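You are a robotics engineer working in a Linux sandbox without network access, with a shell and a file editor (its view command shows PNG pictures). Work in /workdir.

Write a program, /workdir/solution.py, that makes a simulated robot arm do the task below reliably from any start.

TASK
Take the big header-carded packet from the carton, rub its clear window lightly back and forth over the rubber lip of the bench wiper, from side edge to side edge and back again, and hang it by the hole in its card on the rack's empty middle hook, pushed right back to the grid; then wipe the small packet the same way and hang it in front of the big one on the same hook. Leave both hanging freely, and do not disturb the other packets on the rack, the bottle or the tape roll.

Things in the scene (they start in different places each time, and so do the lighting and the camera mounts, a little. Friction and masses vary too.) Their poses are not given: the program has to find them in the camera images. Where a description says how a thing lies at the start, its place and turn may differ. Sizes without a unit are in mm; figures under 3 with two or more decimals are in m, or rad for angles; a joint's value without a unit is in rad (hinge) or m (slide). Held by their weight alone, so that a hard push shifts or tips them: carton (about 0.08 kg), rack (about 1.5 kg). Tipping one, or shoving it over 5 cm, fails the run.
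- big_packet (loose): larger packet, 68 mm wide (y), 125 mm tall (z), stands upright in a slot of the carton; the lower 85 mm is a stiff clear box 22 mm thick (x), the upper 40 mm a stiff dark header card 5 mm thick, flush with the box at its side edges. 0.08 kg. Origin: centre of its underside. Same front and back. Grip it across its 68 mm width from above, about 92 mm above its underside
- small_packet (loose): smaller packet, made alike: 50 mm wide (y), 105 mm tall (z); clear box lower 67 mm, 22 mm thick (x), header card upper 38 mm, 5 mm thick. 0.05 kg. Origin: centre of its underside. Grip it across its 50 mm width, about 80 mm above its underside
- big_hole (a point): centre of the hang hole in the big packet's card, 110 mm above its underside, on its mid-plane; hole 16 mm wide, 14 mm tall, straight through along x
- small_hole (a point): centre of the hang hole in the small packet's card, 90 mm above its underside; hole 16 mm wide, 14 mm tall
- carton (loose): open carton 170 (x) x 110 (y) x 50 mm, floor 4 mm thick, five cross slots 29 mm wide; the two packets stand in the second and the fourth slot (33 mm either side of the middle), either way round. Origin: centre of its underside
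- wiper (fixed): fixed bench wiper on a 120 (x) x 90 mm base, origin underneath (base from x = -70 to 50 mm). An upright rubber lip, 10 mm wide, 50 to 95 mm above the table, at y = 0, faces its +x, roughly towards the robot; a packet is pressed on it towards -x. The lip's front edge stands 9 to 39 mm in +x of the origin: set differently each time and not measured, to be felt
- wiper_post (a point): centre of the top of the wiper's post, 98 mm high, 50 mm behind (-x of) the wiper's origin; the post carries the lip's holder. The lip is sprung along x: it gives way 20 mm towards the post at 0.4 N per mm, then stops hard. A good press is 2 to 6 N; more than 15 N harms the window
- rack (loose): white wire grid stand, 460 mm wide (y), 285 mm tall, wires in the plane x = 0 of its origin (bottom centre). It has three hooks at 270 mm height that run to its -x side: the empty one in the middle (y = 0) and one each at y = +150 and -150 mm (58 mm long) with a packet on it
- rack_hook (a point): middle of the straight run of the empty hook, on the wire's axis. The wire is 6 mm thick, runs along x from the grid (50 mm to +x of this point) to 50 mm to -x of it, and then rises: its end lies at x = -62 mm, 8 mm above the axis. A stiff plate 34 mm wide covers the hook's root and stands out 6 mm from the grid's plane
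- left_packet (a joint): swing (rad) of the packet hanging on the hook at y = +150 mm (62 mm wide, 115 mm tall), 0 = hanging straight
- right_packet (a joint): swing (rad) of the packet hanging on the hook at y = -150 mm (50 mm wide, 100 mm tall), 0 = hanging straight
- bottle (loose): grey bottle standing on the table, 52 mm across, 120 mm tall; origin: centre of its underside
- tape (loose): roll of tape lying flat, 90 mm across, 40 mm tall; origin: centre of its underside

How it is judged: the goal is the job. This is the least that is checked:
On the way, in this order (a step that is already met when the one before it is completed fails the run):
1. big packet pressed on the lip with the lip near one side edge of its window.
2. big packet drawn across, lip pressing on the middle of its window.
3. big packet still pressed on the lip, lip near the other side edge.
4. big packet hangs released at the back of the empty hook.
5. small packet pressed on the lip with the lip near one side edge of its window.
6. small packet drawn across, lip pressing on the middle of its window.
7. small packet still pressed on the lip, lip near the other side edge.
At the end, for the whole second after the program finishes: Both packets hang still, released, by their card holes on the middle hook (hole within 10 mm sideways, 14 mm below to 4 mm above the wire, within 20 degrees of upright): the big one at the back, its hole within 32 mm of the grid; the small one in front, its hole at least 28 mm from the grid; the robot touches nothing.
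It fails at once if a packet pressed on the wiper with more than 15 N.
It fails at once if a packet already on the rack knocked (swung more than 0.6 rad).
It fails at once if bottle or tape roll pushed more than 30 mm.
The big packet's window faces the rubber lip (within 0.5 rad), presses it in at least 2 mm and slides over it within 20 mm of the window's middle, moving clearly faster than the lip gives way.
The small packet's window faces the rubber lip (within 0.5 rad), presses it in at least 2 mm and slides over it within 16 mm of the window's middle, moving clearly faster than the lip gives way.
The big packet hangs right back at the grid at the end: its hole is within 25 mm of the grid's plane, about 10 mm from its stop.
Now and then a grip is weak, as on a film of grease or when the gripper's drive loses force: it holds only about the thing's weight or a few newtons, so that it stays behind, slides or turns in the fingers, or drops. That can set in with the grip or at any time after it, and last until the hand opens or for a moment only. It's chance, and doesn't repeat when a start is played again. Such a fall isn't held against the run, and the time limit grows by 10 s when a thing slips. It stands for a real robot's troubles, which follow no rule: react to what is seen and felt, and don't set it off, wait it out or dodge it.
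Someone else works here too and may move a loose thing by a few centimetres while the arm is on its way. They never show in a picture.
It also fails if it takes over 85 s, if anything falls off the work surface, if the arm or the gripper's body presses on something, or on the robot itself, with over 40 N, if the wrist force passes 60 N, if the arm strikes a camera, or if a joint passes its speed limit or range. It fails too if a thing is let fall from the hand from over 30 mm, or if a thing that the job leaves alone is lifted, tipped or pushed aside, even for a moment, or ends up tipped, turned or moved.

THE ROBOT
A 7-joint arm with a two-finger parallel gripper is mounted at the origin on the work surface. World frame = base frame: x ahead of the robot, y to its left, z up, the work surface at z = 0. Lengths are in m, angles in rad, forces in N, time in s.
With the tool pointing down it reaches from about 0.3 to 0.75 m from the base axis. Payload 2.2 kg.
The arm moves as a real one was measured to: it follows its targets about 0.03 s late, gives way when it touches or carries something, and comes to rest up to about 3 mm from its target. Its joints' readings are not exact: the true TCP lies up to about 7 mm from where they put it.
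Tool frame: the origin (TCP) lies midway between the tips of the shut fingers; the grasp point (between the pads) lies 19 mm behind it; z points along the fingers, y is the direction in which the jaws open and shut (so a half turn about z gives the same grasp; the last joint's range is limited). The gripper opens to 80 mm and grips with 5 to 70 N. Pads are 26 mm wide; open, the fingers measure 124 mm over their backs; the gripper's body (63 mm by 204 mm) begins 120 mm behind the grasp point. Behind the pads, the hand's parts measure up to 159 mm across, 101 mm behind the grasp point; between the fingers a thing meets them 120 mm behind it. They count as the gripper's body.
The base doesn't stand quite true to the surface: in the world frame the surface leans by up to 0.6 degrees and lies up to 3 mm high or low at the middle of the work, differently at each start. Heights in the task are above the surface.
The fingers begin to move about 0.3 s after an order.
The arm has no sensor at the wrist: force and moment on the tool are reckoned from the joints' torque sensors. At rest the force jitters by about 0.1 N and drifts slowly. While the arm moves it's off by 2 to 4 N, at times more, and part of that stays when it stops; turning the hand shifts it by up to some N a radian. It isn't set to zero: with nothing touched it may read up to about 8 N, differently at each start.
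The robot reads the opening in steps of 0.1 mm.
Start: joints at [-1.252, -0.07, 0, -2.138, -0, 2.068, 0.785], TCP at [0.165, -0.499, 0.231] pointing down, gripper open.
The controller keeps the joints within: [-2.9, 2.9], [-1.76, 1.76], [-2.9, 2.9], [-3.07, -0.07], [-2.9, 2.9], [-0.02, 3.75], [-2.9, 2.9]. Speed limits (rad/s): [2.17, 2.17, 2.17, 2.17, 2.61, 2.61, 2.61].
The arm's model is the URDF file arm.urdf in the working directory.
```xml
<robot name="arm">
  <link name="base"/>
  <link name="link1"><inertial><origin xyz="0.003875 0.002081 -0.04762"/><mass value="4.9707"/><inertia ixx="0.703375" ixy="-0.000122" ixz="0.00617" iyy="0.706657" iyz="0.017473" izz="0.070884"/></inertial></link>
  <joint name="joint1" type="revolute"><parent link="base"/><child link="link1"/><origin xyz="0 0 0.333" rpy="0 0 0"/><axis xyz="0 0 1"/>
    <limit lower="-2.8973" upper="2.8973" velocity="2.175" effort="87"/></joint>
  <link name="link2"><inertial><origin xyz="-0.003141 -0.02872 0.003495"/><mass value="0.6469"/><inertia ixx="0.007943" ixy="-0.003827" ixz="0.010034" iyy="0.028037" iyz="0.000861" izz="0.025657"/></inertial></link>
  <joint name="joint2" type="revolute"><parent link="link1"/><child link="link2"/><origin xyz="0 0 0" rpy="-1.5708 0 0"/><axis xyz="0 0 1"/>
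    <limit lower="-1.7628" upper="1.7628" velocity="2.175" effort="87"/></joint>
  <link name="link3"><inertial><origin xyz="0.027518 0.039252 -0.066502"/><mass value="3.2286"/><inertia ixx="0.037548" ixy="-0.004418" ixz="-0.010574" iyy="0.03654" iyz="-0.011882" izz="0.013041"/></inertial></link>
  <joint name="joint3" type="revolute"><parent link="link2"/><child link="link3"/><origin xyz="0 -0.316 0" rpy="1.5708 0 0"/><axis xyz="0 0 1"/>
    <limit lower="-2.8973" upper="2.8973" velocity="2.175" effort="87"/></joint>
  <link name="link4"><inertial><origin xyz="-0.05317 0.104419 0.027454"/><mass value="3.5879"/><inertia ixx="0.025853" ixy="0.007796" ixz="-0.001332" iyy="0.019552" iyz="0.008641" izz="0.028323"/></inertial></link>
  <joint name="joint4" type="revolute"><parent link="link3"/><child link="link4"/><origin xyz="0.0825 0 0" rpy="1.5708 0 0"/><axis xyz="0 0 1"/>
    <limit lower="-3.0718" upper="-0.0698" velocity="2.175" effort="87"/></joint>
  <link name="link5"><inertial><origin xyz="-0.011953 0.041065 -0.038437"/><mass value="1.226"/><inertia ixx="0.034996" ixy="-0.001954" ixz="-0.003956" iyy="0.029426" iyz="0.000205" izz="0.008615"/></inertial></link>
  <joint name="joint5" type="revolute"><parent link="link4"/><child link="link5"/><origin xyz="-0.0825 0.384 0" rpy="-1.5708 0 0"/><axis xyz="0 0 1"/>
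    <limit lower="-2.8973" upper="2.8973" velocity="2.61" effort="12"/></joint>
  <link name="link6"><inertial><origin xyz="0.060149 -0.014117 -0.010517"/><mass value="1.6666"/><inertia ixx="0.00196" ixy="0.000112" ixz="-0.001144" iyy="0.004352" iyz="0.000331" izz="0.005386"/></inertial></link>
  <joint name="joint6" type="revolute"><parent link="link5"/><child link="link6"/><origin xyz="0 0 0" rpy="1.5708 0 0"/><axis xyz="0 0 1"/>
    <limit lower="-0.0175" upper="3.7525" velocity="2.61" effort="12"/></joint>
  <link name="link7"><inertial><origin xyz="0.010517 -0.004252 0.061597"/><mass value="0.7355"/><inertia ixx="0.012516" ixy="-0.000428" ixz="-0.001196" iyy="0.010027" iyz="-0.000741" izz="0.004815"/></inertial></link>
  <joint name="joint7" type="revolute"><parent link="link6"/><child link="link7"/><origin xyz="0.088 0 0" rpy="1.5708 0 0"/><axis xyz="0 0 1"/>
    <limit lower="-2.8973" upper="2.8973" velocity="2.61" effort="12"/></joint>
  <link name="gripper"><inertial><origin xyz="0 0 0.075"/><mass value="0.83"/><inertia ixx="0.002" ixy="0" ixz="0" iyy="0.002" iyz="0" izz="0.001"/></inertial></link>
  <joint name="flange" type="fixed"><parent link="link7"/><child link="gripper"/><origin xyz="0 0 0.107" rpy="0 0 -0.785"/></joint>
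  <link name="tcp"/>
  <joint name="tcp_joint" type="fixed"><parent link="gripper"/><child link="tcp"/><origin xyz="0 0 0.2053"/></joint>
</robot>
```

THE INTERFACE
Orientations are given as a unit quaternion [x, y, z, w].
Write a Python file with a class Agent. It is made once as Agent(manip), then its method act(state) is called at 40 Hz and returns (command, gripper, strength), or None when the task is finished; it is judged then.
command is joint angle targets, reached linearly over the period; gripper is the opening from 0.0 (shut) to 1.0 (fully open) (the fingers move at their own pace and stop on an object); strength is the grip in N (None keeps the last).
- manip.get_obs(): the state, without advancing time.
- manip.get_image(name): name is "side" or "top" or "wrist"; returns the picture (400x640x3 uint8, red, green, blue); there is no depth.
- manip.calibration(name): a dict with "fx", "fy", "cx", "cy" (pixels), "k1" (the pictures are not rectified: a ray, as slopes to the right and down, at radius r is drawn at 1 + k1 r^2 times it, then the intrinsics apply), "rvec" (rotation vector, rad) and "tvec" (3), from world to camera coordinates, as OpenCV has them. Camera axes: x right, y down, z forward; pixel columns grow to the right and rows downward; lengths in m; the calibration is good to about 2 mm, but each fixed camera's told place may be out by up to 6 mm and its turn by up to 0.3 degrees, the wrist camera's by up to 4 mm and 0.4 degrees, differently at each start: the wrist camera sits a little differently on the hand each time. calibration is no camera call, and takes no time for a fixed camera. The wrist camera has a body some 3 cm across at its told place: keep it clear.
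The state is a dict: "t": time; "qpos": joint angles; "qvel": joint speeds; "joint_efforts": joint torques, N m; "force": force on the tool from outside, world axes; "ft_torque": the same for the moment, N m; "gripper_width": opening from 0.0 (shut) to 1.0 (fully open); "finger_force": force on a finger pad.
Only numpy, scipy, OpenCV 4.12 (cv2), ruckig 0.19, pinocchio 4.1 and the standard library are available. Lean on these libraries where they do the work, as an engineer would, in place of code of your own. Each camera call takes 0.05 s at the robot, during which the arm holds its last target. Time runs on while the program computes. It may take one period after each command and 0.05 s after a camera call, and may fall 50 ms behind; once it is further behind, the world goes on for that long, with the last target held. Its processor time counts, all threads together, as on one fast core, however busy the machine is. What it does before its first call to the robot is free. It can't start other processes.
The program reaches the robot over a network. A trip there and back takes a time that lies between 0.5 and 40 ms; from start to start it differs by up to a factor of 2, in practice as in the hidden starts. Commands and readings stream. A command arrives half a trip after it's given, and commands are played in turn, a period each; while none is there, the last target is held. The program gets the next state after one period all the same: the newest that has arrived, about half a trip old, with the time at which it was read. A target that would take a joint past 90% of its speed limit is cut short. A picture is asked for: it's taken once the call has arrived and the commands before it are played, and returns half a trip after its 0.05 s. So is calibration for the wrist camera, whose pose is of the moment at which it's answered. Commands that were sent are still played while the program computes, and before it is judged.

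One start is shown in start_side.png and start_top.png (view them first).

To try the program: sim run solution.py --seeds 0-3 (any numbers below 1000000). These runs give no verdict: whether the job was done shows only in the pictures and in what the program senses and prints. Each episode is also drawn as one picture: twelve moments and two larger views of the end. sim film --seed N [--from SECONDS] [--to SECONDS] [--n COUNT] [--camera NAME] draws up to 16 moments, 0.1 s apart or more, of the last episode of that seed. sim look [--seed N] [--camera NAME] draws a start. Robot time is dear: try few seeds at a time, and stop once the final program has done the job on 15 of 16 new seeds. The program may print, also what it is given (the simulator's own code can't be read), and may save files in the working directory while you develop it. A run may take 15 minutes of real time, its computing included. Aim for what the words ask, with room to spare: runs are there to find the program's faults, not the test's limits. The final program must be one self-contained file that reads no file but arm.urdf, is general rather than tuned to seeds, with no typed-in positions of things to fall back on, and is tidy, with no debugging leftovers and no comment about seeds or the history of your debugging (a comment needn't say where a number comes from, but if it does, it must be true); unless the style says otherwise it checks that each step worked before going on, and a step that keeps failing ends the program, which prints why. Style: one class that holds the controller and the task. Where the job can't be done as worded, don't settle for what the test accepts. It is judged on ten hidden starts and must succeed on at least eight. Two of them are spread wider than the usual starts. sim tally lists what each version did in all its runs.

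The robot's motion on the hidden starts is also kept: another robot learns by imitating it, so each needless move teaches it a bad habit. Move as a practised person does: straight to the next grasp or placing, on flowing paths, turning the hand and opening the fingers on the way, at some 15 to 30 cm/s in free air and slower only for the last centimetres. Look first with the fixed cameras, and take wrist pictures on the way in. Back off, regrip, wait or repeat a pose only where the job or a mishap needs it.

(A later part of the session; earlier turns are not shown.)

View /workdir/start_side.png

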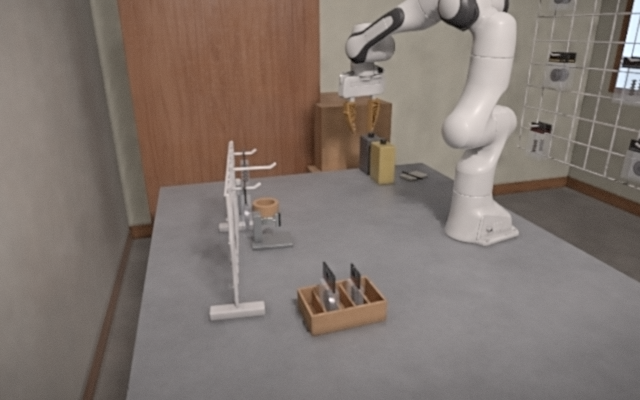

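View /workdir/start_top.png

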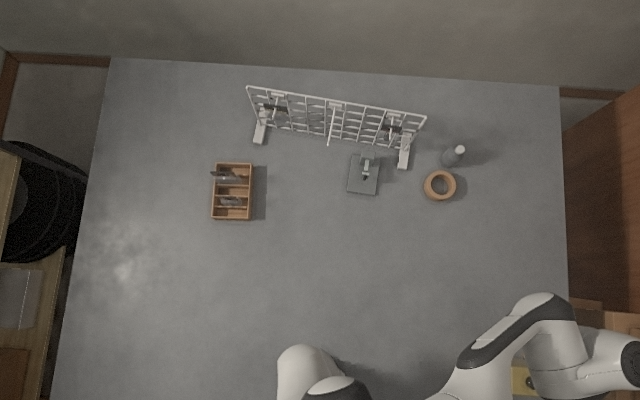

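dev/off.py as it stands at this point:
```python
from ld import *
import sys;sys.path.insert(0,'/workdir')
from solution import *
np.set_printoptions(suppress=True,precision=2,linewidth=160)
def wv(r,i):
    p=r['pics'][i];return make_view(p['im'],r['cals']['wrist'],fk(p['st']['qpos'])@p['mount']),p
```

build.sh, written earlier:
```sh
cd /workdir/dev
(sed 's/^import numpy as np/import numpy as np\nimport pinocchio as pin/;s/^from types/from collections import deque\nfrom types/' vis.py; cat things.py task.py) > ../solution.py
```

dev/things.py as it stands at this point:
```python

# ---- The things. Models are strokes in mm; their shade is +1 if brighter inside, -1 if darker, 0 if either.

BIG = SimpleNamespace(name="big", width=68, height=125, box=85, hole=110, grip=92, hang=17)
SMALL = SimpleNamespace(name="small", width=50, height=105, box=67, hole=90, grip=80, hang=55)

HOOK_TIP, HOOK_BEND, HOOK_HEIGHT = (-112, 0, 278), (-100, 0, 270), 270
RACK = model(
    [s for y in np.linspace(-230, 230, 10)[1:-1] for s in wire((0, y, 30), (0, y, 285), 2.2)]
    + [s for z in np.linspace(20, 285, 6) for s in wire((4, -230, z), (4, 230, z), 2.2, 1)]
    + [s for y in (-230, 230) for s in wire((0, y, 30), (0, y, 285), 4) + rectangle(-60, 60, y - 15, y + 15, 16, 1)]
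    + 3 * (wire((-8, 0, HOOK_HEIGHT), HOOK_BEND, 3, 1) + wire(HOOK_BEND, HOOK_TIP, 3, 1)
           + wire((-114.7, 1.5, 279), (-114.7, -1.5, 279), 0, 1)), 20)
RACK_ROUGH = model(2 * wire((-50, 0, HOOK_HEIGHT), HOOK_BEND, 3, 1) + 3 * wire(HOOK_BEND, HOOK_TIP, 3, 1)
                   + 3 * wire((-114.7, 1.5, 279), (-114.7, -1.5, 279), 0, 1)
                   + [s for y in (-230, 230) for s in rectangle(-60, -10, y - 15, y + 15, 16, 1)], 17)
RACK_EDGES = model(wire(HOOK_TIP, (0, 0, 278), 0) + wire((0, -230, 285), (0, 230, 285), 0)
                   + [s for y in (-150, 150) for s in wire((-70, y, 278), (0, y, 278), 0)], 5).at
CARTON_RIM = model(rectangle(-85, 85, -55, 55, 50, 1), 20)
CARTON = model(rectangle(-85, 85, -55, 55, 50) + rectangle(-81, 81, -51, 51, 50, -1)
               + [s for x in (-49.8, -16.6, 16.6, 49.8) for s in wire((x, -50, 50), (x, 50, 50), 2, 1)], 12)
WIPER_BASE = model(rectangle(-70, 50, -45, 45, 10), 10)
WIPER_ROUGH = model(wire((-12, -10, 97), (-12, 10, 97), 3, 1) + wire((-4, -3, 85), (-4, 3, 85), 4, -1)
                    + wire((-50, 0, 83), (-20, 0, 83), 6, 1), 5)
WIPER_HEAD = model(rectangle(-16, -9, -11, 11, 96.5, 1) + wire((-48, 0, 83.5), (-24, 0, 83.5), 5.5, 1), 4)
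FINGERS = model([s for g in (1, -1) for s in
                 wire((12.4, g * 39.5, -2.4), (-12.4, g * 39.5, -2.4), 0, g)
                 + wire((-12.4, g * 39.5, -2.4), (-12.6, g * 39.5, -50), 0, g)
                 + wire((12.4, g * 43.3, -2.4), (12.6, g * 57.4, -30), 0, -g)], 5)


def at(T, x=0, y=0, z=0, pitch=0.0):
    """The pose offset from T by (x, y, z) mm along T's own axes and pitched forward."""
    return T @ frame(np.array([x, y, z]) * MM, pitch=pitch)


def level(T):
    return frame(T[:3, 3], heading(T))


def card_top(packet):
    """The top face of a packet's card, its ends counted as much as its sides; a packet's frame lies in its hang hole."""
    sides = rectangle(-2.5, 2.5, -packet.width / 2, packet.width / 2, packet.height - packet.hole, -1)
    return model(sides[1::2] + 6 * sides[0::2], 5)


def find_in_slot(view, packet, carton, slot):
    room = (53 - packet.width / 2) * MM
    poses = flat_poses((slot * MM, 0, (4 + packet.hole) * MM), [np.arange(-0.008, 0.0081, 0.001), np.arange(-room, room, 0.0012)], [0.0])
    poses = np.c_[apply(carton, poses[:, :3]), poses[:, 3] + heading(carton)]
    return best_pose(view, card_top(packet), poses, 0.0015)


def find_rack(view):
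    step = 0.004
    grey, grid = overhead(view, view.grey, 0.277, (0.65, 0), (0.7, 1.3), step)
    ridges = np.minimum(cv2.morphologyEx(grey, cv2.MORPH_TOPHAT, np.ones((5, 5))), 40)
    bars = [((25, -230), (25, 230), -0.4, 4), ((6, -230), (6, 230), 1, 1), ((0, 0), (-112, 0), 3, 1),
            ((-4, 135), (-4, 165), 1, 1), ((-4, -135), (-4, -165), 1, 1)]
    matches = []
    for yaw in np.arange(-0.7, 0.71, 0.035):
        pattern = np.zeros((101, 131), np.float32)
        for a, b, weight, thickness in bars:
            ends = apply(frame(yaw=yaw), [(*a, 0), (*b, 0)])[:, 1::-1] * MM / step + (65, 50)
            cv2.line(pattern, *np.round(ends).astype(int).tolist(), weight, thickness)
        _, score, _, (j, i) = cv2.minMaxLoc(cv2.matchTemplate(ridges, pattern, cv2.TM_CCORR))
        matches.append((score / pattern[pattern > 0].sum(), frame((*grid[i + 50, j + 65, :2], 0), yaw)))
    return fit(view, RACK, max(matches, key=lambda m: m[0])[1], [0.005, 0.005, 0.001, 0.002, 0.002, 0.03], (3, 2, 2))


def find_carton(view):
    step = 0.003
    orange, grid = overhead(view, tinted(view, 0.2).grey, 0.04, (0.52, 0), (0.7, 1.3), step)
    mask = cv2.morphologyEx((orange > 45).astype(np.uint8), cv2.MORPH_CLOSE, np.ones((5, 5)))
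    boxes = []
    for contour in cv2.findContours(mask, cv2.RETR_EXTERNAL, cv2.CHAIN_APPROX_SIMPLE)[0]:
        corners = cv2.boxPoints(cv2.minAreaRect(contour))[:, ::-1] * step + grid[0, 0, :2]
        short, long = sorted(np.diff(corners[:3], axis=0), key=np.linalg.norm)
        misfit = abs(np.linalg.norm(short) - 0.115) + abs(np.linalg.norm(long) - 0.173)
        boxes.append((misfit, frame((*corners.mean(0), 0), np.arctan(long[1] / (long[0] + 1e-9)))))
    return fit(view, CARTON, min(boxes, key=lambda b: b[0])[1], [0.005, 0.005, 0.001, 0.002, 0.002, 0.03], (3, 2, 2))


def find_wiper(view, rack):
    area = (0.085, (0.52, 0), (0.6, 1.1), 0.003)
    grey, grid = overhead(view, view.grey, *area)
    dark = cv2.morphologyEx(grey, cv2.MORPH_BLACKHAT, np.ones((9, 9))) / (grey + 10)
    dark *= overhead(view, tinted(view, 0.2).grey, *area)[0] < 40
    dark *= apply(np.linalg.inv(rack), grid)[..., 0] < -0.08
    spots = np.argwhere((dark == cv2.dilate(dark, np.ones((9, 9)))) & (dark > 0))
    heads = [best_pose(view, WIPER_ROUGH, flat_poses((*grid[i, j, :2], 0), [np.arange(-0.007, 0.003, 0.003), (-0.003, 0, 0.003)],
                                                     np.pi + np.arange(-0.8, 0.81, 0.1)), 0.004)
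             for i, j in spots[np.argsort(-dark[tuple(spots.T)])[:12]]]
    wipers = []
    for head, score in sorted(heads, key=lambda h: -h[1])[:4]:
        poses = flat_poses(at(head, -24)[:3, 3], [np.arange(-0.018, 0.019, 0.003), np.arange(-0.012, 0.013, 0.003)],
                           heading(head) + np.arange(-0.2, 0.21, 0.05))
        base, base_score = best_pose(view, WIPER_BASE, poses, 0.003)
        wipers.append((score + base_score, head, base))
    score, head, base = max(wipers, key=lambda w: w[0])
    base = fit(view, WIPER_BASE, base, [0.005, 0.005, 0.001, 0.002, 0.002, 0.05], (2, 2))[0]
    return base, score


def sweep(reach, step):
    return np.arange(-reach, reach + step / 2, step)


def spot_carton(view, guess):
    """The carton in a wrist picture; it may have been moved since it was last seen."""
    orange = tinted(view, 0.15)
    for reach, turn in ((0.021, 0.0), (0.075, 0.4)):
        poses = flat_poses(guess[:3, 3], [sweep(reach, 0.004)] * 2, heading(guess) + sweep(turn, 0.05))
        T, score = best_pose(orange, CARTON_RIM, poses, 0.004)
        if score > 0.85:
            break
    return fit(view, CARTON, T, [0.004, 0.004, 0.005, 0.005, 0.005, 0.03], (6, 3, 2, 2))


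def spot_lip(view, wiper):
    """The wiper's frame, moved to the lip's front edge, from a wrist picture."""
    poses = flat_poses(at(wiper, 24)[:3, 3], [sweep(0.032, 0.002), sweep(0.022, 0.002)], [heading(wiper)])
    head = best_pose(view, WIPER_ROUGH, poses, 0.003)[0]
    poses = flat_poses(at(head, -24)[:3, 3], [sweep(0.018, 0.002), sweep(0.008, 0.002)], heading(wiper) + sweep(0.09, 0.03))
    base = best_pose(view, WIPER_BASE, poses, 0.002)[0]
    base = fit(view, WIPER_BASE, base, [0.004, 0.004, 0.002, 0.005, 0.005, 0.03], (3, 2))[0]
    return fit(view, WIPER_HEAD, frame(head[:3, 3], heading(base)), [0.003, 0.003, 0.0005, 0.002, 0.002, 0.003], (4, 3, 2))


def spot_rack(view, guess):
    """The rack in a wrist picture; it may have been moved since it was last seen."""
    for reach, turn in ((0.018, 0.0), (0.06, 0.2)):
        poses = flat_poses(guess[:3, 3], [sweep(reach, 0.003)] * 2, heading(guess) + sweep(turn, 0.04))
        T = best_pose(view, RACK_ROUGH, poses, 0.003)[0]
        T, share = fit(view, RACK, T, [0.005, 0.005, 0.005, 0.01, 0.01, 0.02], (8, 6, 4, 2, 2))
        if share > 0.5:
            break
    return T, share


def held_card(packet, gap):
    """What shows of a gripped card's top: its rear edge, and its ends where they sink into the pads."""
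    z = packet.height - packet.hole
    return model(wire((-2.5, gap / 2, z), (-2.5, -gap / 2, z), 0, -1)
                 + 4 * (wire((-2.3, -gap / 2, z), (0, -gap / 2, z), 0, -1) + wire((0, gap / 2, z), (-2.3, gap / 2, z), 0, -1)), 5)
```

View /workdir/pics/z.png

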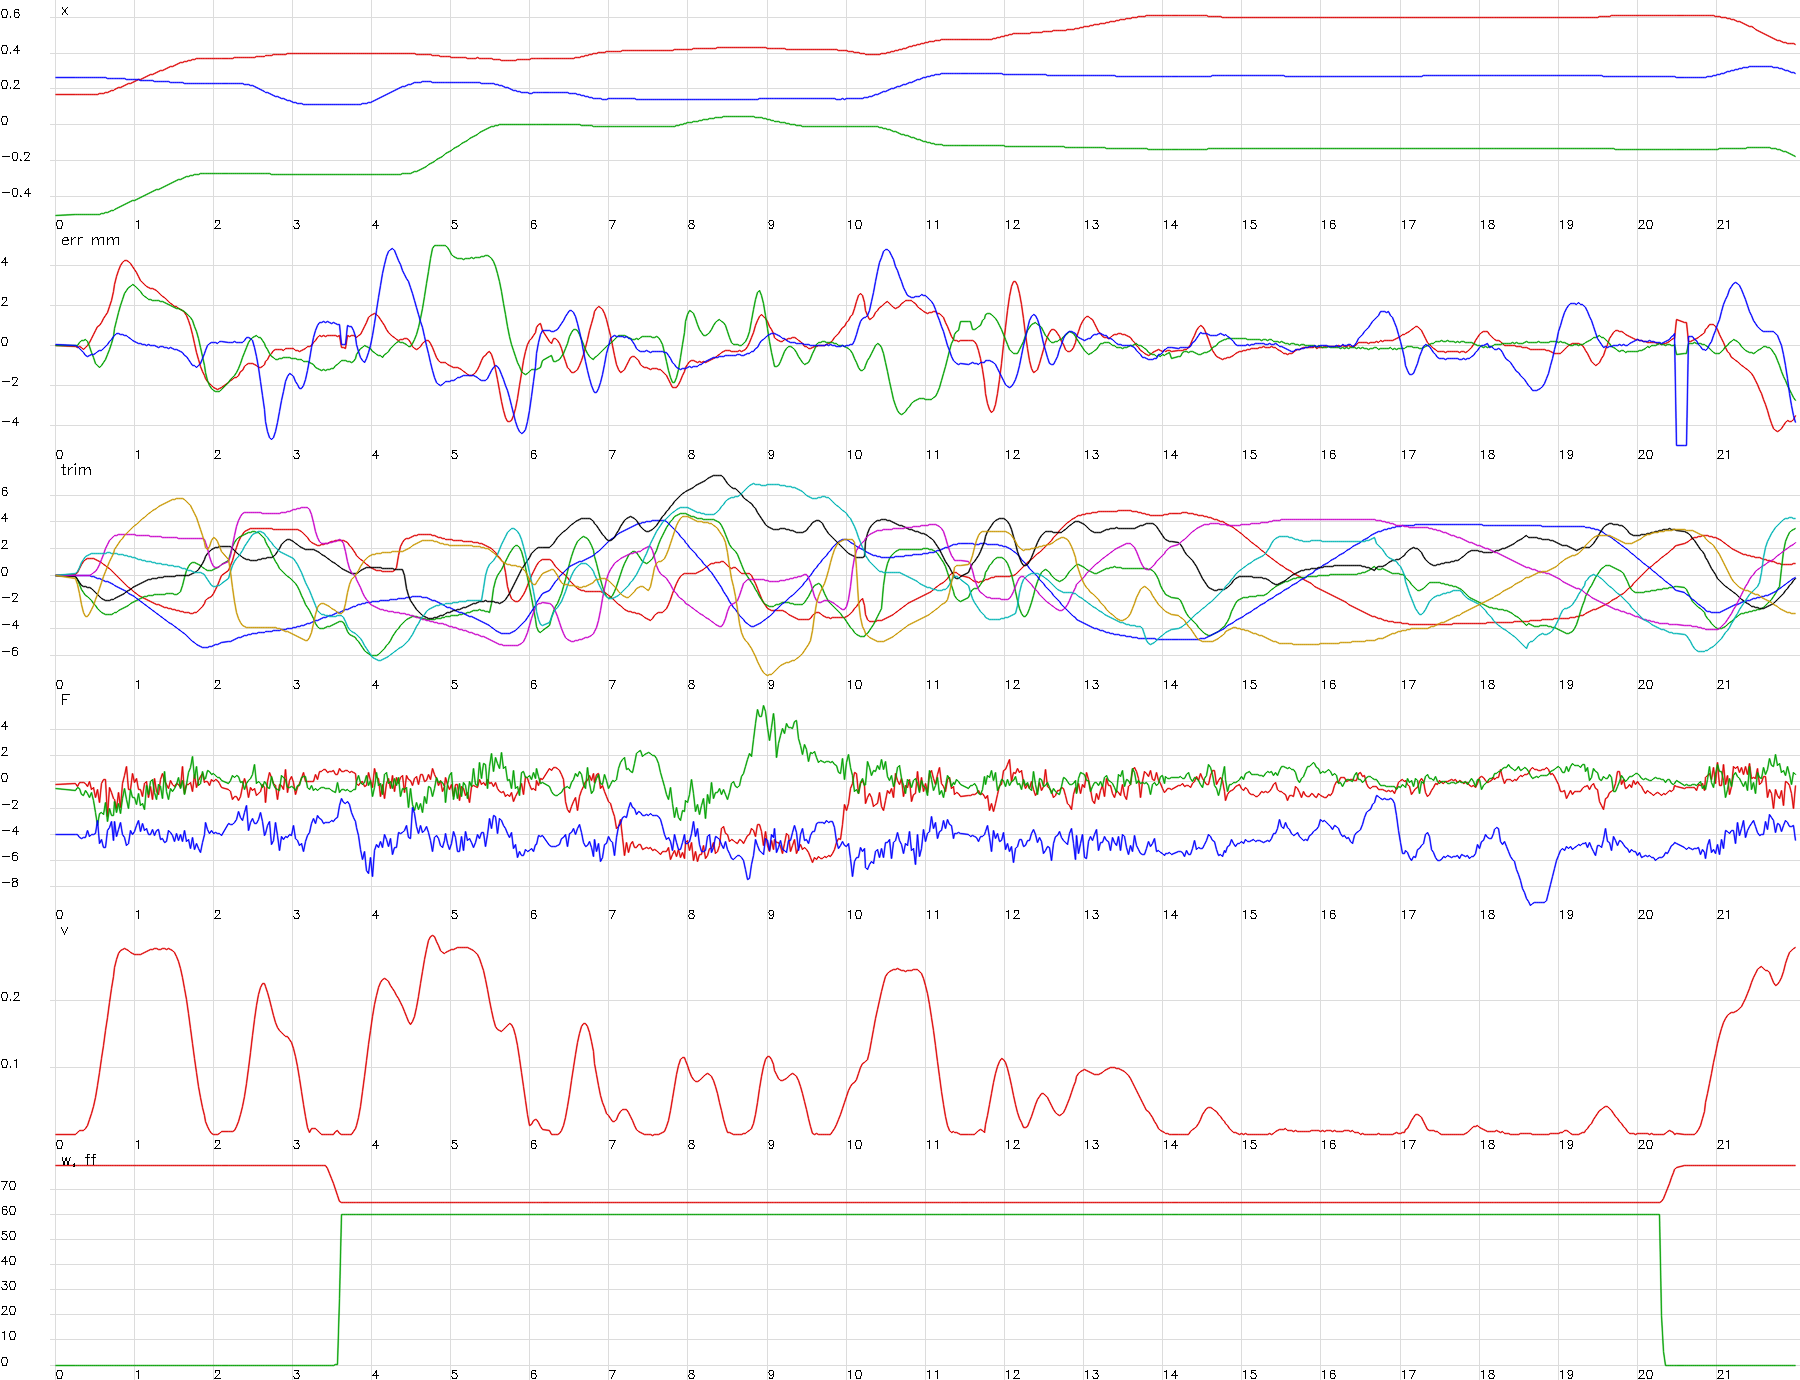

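```bash
cd /workdir/dev; cat > t3.py <<'E'
from off import *
ims=[]
for n,i in ((2,3),(2,8),(5,3),(5,8),(3,3),(4,3)):
    r=run(n);v,p=wv(r,i);T=r['pics'][i+1]['lip'];ims.append(draw(v,[(WIPER_HEAD,T)],3,(project(v,apply(T,[-.02,0,.06])),105)))
for n,i in ((4,2),(4,7),(3,2)):
    r=run(n);v,p=wv(r,i);T=r['pics'][i+1]['carton'];ims.append(draw(v,[(CARTON,T)],3,(project(v,apply(T,[0,0,.05])),105)))
save('z',tile(ims,3))
ims=[]
for n,i,pk in ((2,3,BIG),(2,5,BIG),(4,3,BIG),(4,8,SMALL),(3,3,BIG),(5,8,SMALL)):
    r=run(n);v,p=wv(r,i);T=fk(p['st']['qpos'])@r['pics'][i+1]['hold'];sh=held_card(pk,p['st']['gripper_width']*80-.5)
    ims+=[draw(u,[(sh,T)],4)[215*4:300*4,170*4:390*4] for u in (v,inked(v))]
save('z2',tile(ims,2))
E
python3 t3.py
```

View /workdir/pics/z.png

View /workdir/pics/z2.png

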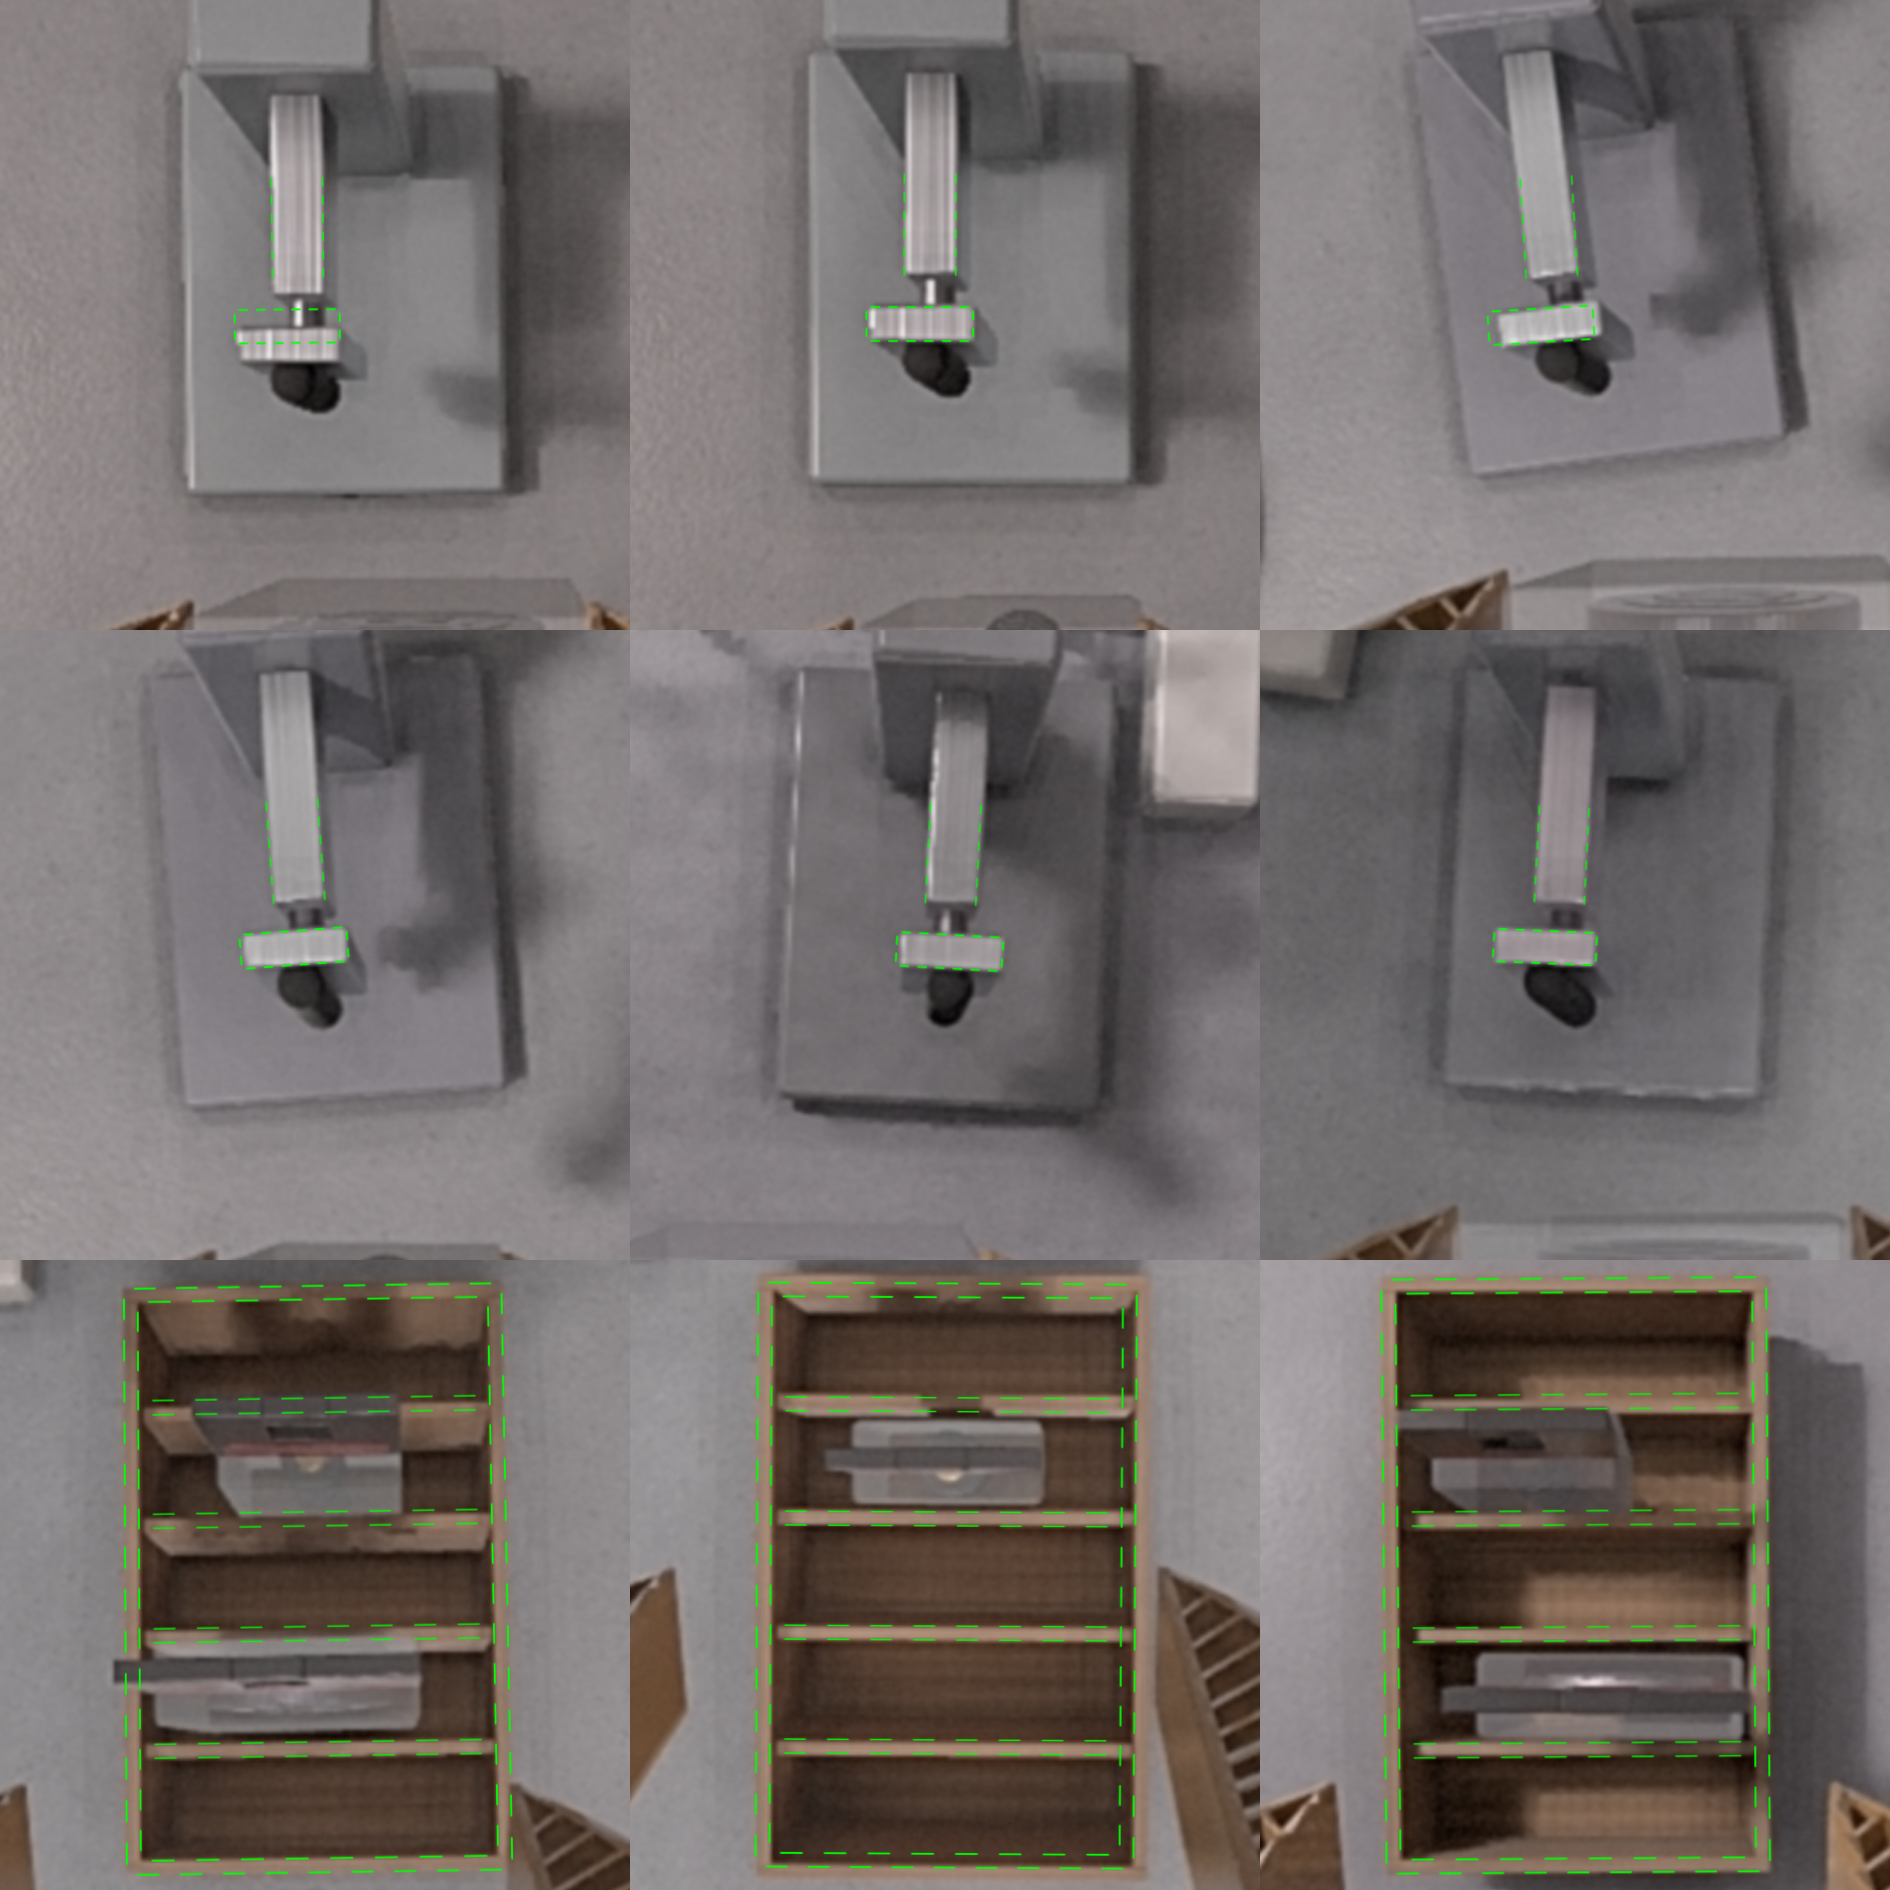

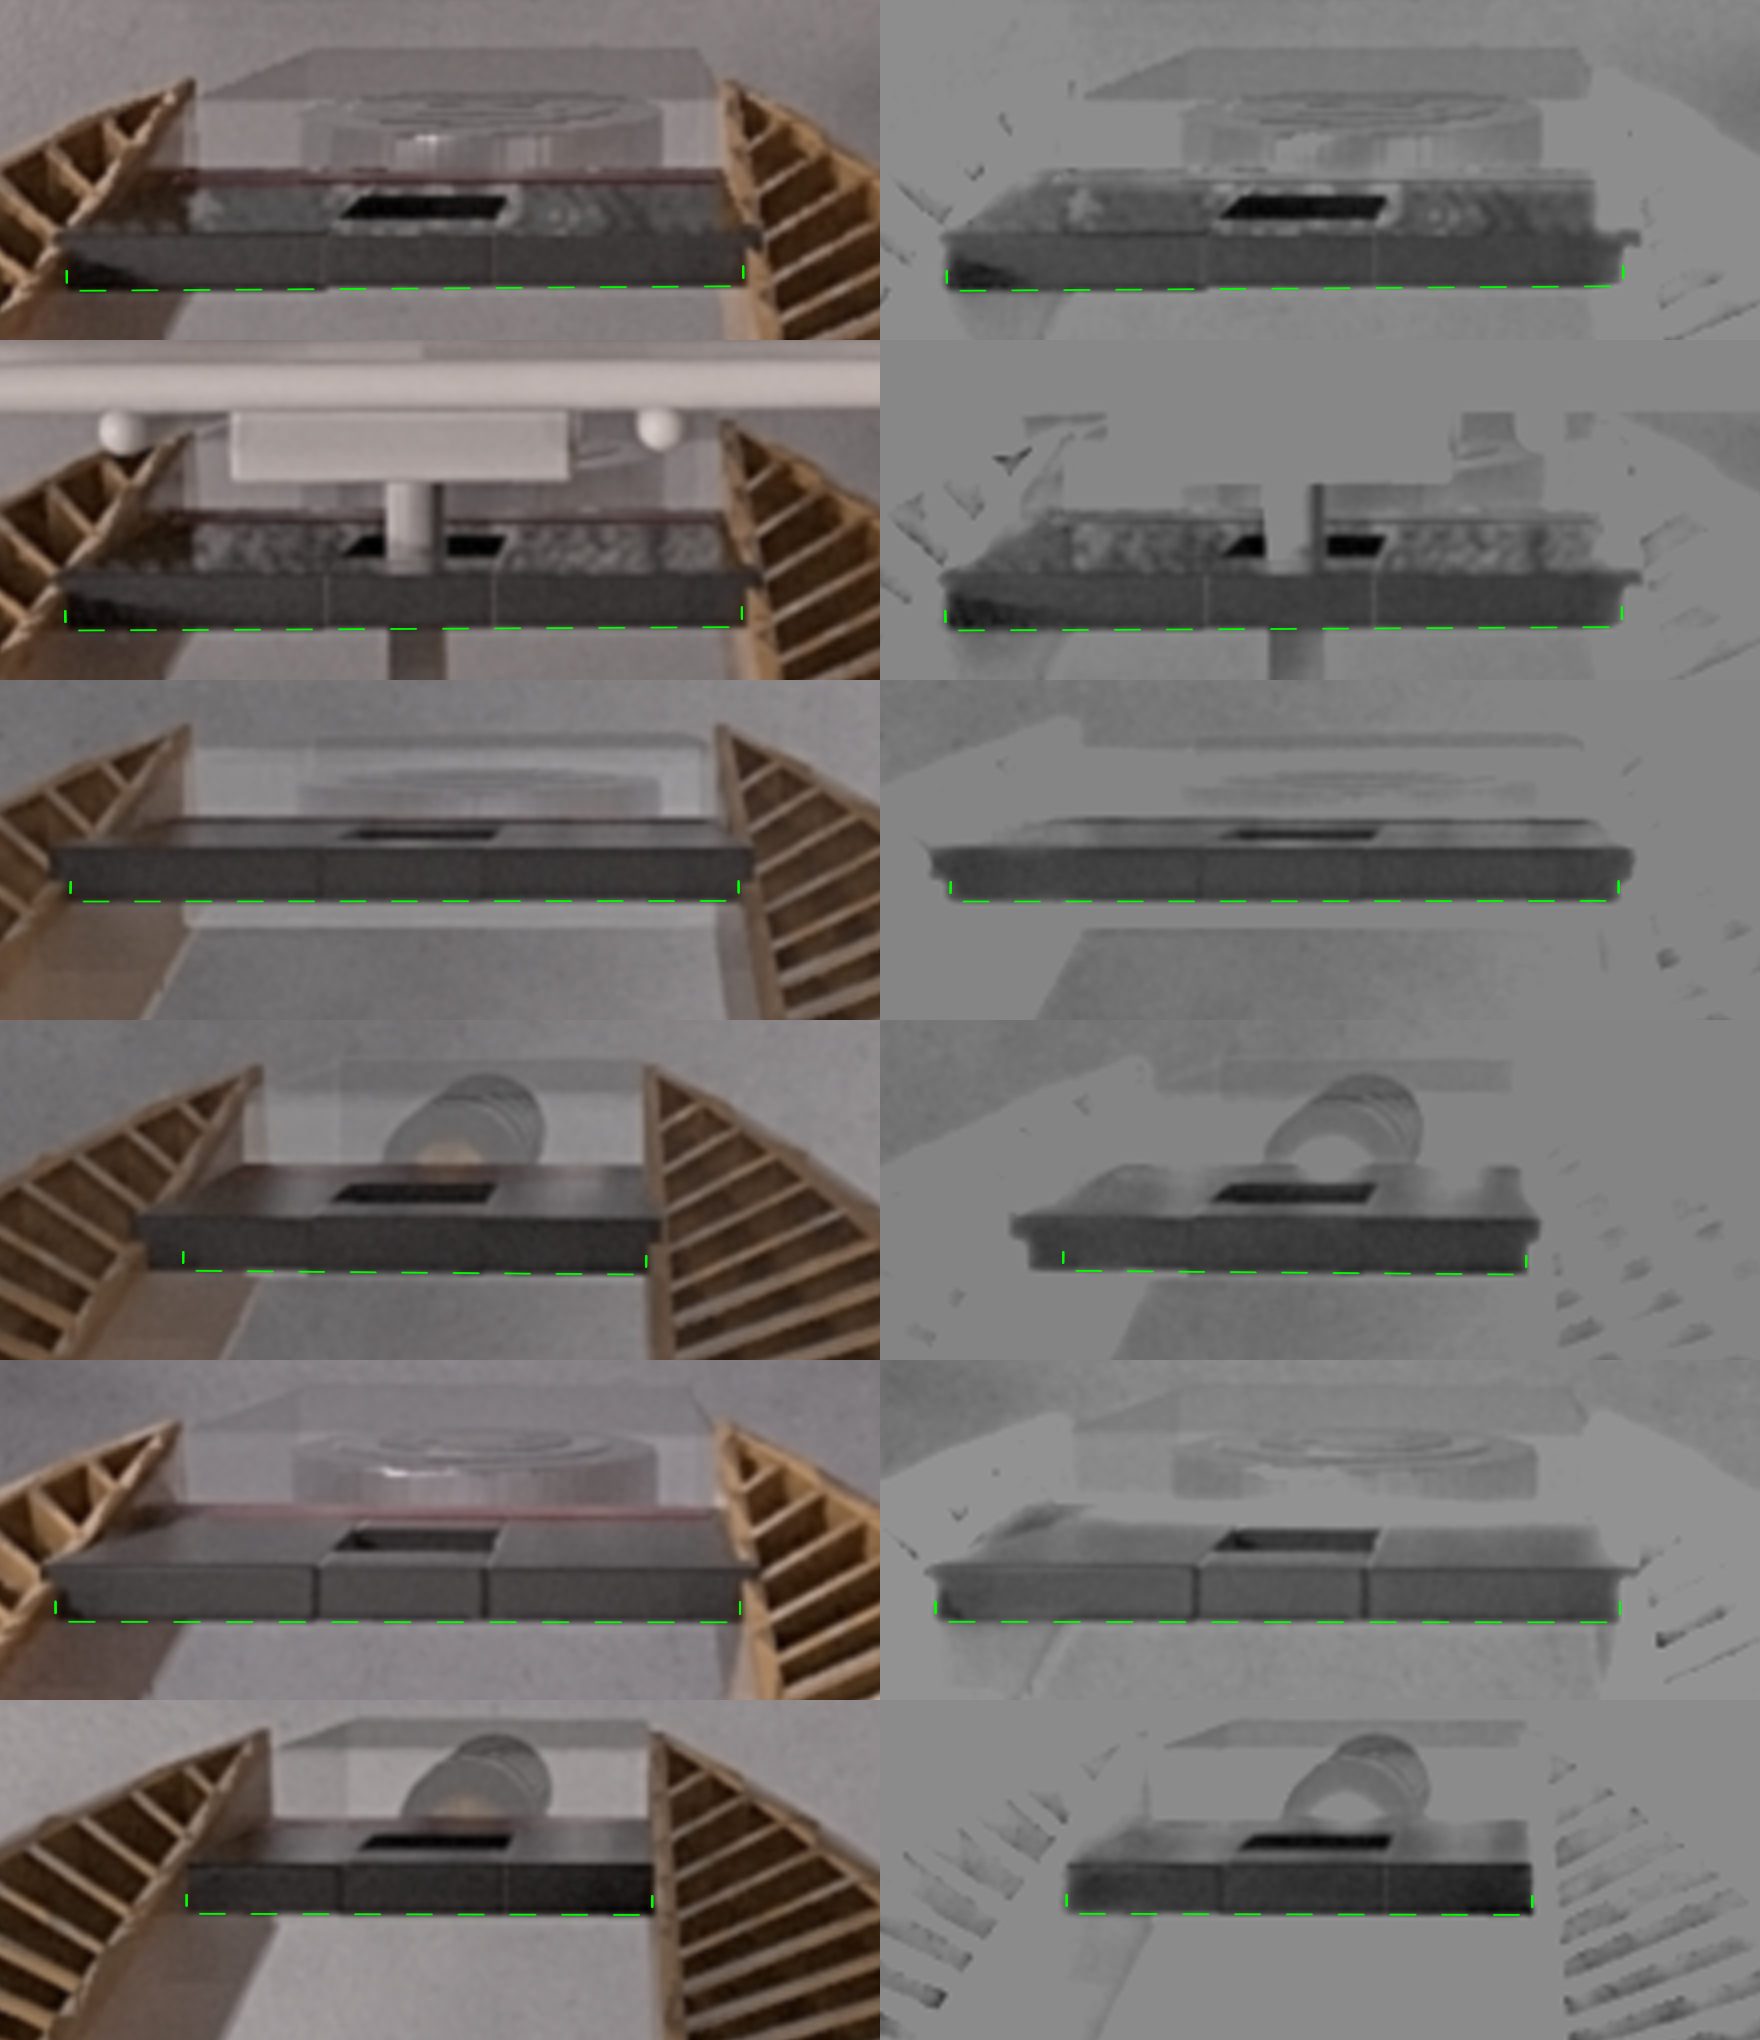

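```bash
cd /workdir/dev; python3 - <<'E'
s=open('things.py').read()
s=s.replace('''    return fit(view, CARTON, T, [0.004, 0.004, 0.005, 0.005, 0.005, 0.03], (6, 3, 2, 2))''',
'''    T = fit(orange, CARTON_RIM, T, [0.004, 0.004, 0.004, 0.002, 0.002, 0.04], (8, 4, 2))[0]
    return fit(view, CARTON, T, [0.002, 0.002, 0.004, 0.005, 0.005, 0.01], (2, 2, 2))''')
a=s.index('def spot_lip');b=s.index('def spot_rack')
s=s[:a]+'''def spot_lip(view, guess):
    """The wiper's frame, moved to the lip's front edge, from a wrist picture."""
    poses = flat_poses(guess[:3, 3], [sweep(0.032, 0.002), sweep(0.022, 0.002)], [heading(guess)])
    T = best_pose(view, WIPER_ROUGH, poses, 0.003)[0]
    poses = flat_poses(T[:3, 3], [sweep(0.006, 0.001), sweep(0.004, 0.001)], heading(guess) + sweep(0.14, 0.02))
    T = best_pose(view, WIPER, poses, 0.0012)[0]
    return fit(view, WIPER, T, [0.002, 0.002, 0.001, 0.003, 0.003, 0.02], (3, 2))


'''+s[b:]
a=s.index('WIPER_HEAD = ');b=s.index('FINGERS')
s=s[:a]+'''WIPER = model(2 * (rectangle(-16, -9, -11, 11, 96.5, 1) + wire((-48, 0, 83.5), (-24, 0, 83.5), 5.5, 1))
              + rectangle(-70, 10, -45, 45, 10)[::2], 7)
'''+s[b:]
a=s.index('def card_top');b=s.index('def find_rack')
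s=s[:a]+'''def card_top(packet):
    """The top face of a packet's card, its ends counted as much as its sides; a packet's frame lies in its hang hole."""
    sides = rectangle(-2.5, 2.5, -packet.width / 2, packet.width / 2, packet.height - packet.hole, -1)
    return model(sides[1::2] + 6 * sides[0::2], 5)


def spot_card(ink, packet, poses):
    """Of many upright poses, the one at which a dark strip of just the card's width shows best, and how well."""
    y, z = packet.width / 2, packet.height - packet.hole
    def shade(xs, ys):
        return sample(ink.grey, project(ink, placed(poses, np.array([(u, v, z) for u in xs for v in ys]) * MM)))
    along = np.linspace(3 - y, y - 3, 8)
    strip = shade((-1.3, 1.3), along)
    beside = [shade((x,), along).mean(1) - strip.mean(1) for x in (-4, 4)]
    ends = [shade((-1, 1), (g * (y + 1.5), g * (y + 3))).mean(1) - shade((-1, 1), (g * (y - 1.5),)).mean(1) for g in (-1, 1)]
    score = (np.minimum(*ends) + 0.5 * np.maximum(*beside) + 0.25 * np.minimum(*beside) - 2 * strip.std(1)) / strip.mean(1).clip(50)
    k = np.argmax(score)
    return fit(ink, card_top(packet), frame(poses[k, :3], poses[k, 3]), [0.001, 0.002, 0.0002, 0.002, 0.002, 0.02], (2, 2))[0], score[k]


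def slot_poses(packet, carton, slot):
    poses = flat_poses((slot * MM, 0, (4 + packet.hole) * MM), [sweep(0.007, 0.001), sweep((53 - packet.width / 2) * MM, 0.001)], [0.0])
    return np.c_[apply(carton, poses[:, :3]), poses[:, 3] + heading(carton)]


'''+s[b:]
open('things.py','w').write(s)
E
sh build.sh; cat > t4.py <<'E'
from off import *
import time
ims=[];i2=[]
for n in range(6):
  r=run(n);k=6 if n<2 else 5
  for i in (3,3+k):
    v,p=wv(r,i);v.rows=(0,230);t=time.time();T,g=spot_lip(v,r['pics'][3]['lip']);print(n,'lip %.2f'%g,T[:3,3]*1e3,round(heading(T),3),round(time.time()-t,3))
  for i in (2,2+k):
    v,p=wv(r,i);t=time.time();C,g=spot_carton(v,r['pics'][2]['carton']);ink=inked(v)
    res={(pk.name,s):spot_card(ink,pk,slot_poses(pk,C,s)) for pk in (BIG,SMALL) for s in (-33,33)}
    print(n,'  cart %.2f'%g,C[:3,3]*1e3,(euler(C)*1e3).round(),np.array([a[1] for a in res.values()]),round(time.time()-t,3))
    if i==2: ims.append(draw(ink,[(card_top(pk),max((res[pk.name,s] for s in (-33,33)),key=lambda a:a[1])[0]) for pk in (BIG,SMALL)],3,(project(v,apply(C,[0,0,.1])),100)))
save('z',tile(ims,3))
E
python3 t4.py
```

View /workdir/pics/z.png

```text
0 lip 0.70 [503.07  77.69  -0.11] -3.096 0.018
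0 lip 0.70 [502.85  76.9    0.14] -3.085 0.014
0   cart 0.87 [ 470.96 -377.14    2.97] [197.  -1.  -0.] [0.76 0.   0.41 0.66] 0.022
0   cart 0.75 [ 471.43 -377.94    3.25] [191.   1.  -0.] [ 0.   -0.01  0.    0.69] 0.022
1 lip 0.55 [ 576.04 -133.67   -0.13] -3.125 0.013
1 lip 0.68 [ 575.77 -133.95   -0.23] -3.126 0.012
1   cart 0.78 [537.93 341.54   1.82] [49.  0. -0.] [-0.09  1.09  0.57  0.4 ] 0.022
1   cart 0.84 [537.56 341.88   1.86] [49.  0. -0.] [-0.01  0.04  0.47  0.  ] 0.021
2 lip 0.73 [422.25  16.67  -0.17] 2.93 0.012
2 lip 0.75 [422.1   16.58  -0.12] 2.934 0.012
2   cart 0.80 [ 433.35 -280.1    -0.42] [-209.   -1.   -0.] [ 0.76 -0.07  0.45  0.63] 0.021
2   cart 0.79 [ 433.15 -280.61   -1.05] [-211.    0.   -0.] [0.   0.14 0.   0.54] 0.022
3 lip 0.70 [ 533.63 -124.52   -0.22] -3.122 0.012
3 lip 0.66 [ 533.66 -124.62   -0.01] -3.126 0.012
3   cart 0.70 [463.52 258.89   1.71] [-378.   -1.   -0.] [0.6  0.05 0.37 0.35] 0.021
3   cart 0.82 [463.85 257.99   0.84] [-379.   -1.    0.] [-0.01  0.23  0.    0.47] 0.021
4 lip 0.82 [588.59  91.38  -0.12] 3.136 0.013
4 lip 0.82 [588.71  91.38  -0.21] 3.136 0.013
4   cart 0.74 [ 515.47 -369.84    5.88] [-132.   -0.   -0.] [0.49 0.33 0.42 0.4 ] 0.022
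4   cart 0.79 [ 515.13 -370.67    5.53] [-134.    0.   -0.] [ 0.02  0.1  -0.01  0.29] 0.021
5 lip 0.73 [445.77 171.44   0.21] 2.983 0.012
5 lip 0.84 [445.66 171.31   0.04] 2.979 0.011
5   cart 0.81 [ 447.89 -375.84   -1.74] [-447.   -0.   -0.] [-0.04  0.87  0.45  0.33] 0.02
5   cart 0.84 [ 447.56 -376.14   -1.79] [-447.   -1.   -0.] [-0.02  0.03  0.6   0.  ] 0.02
```

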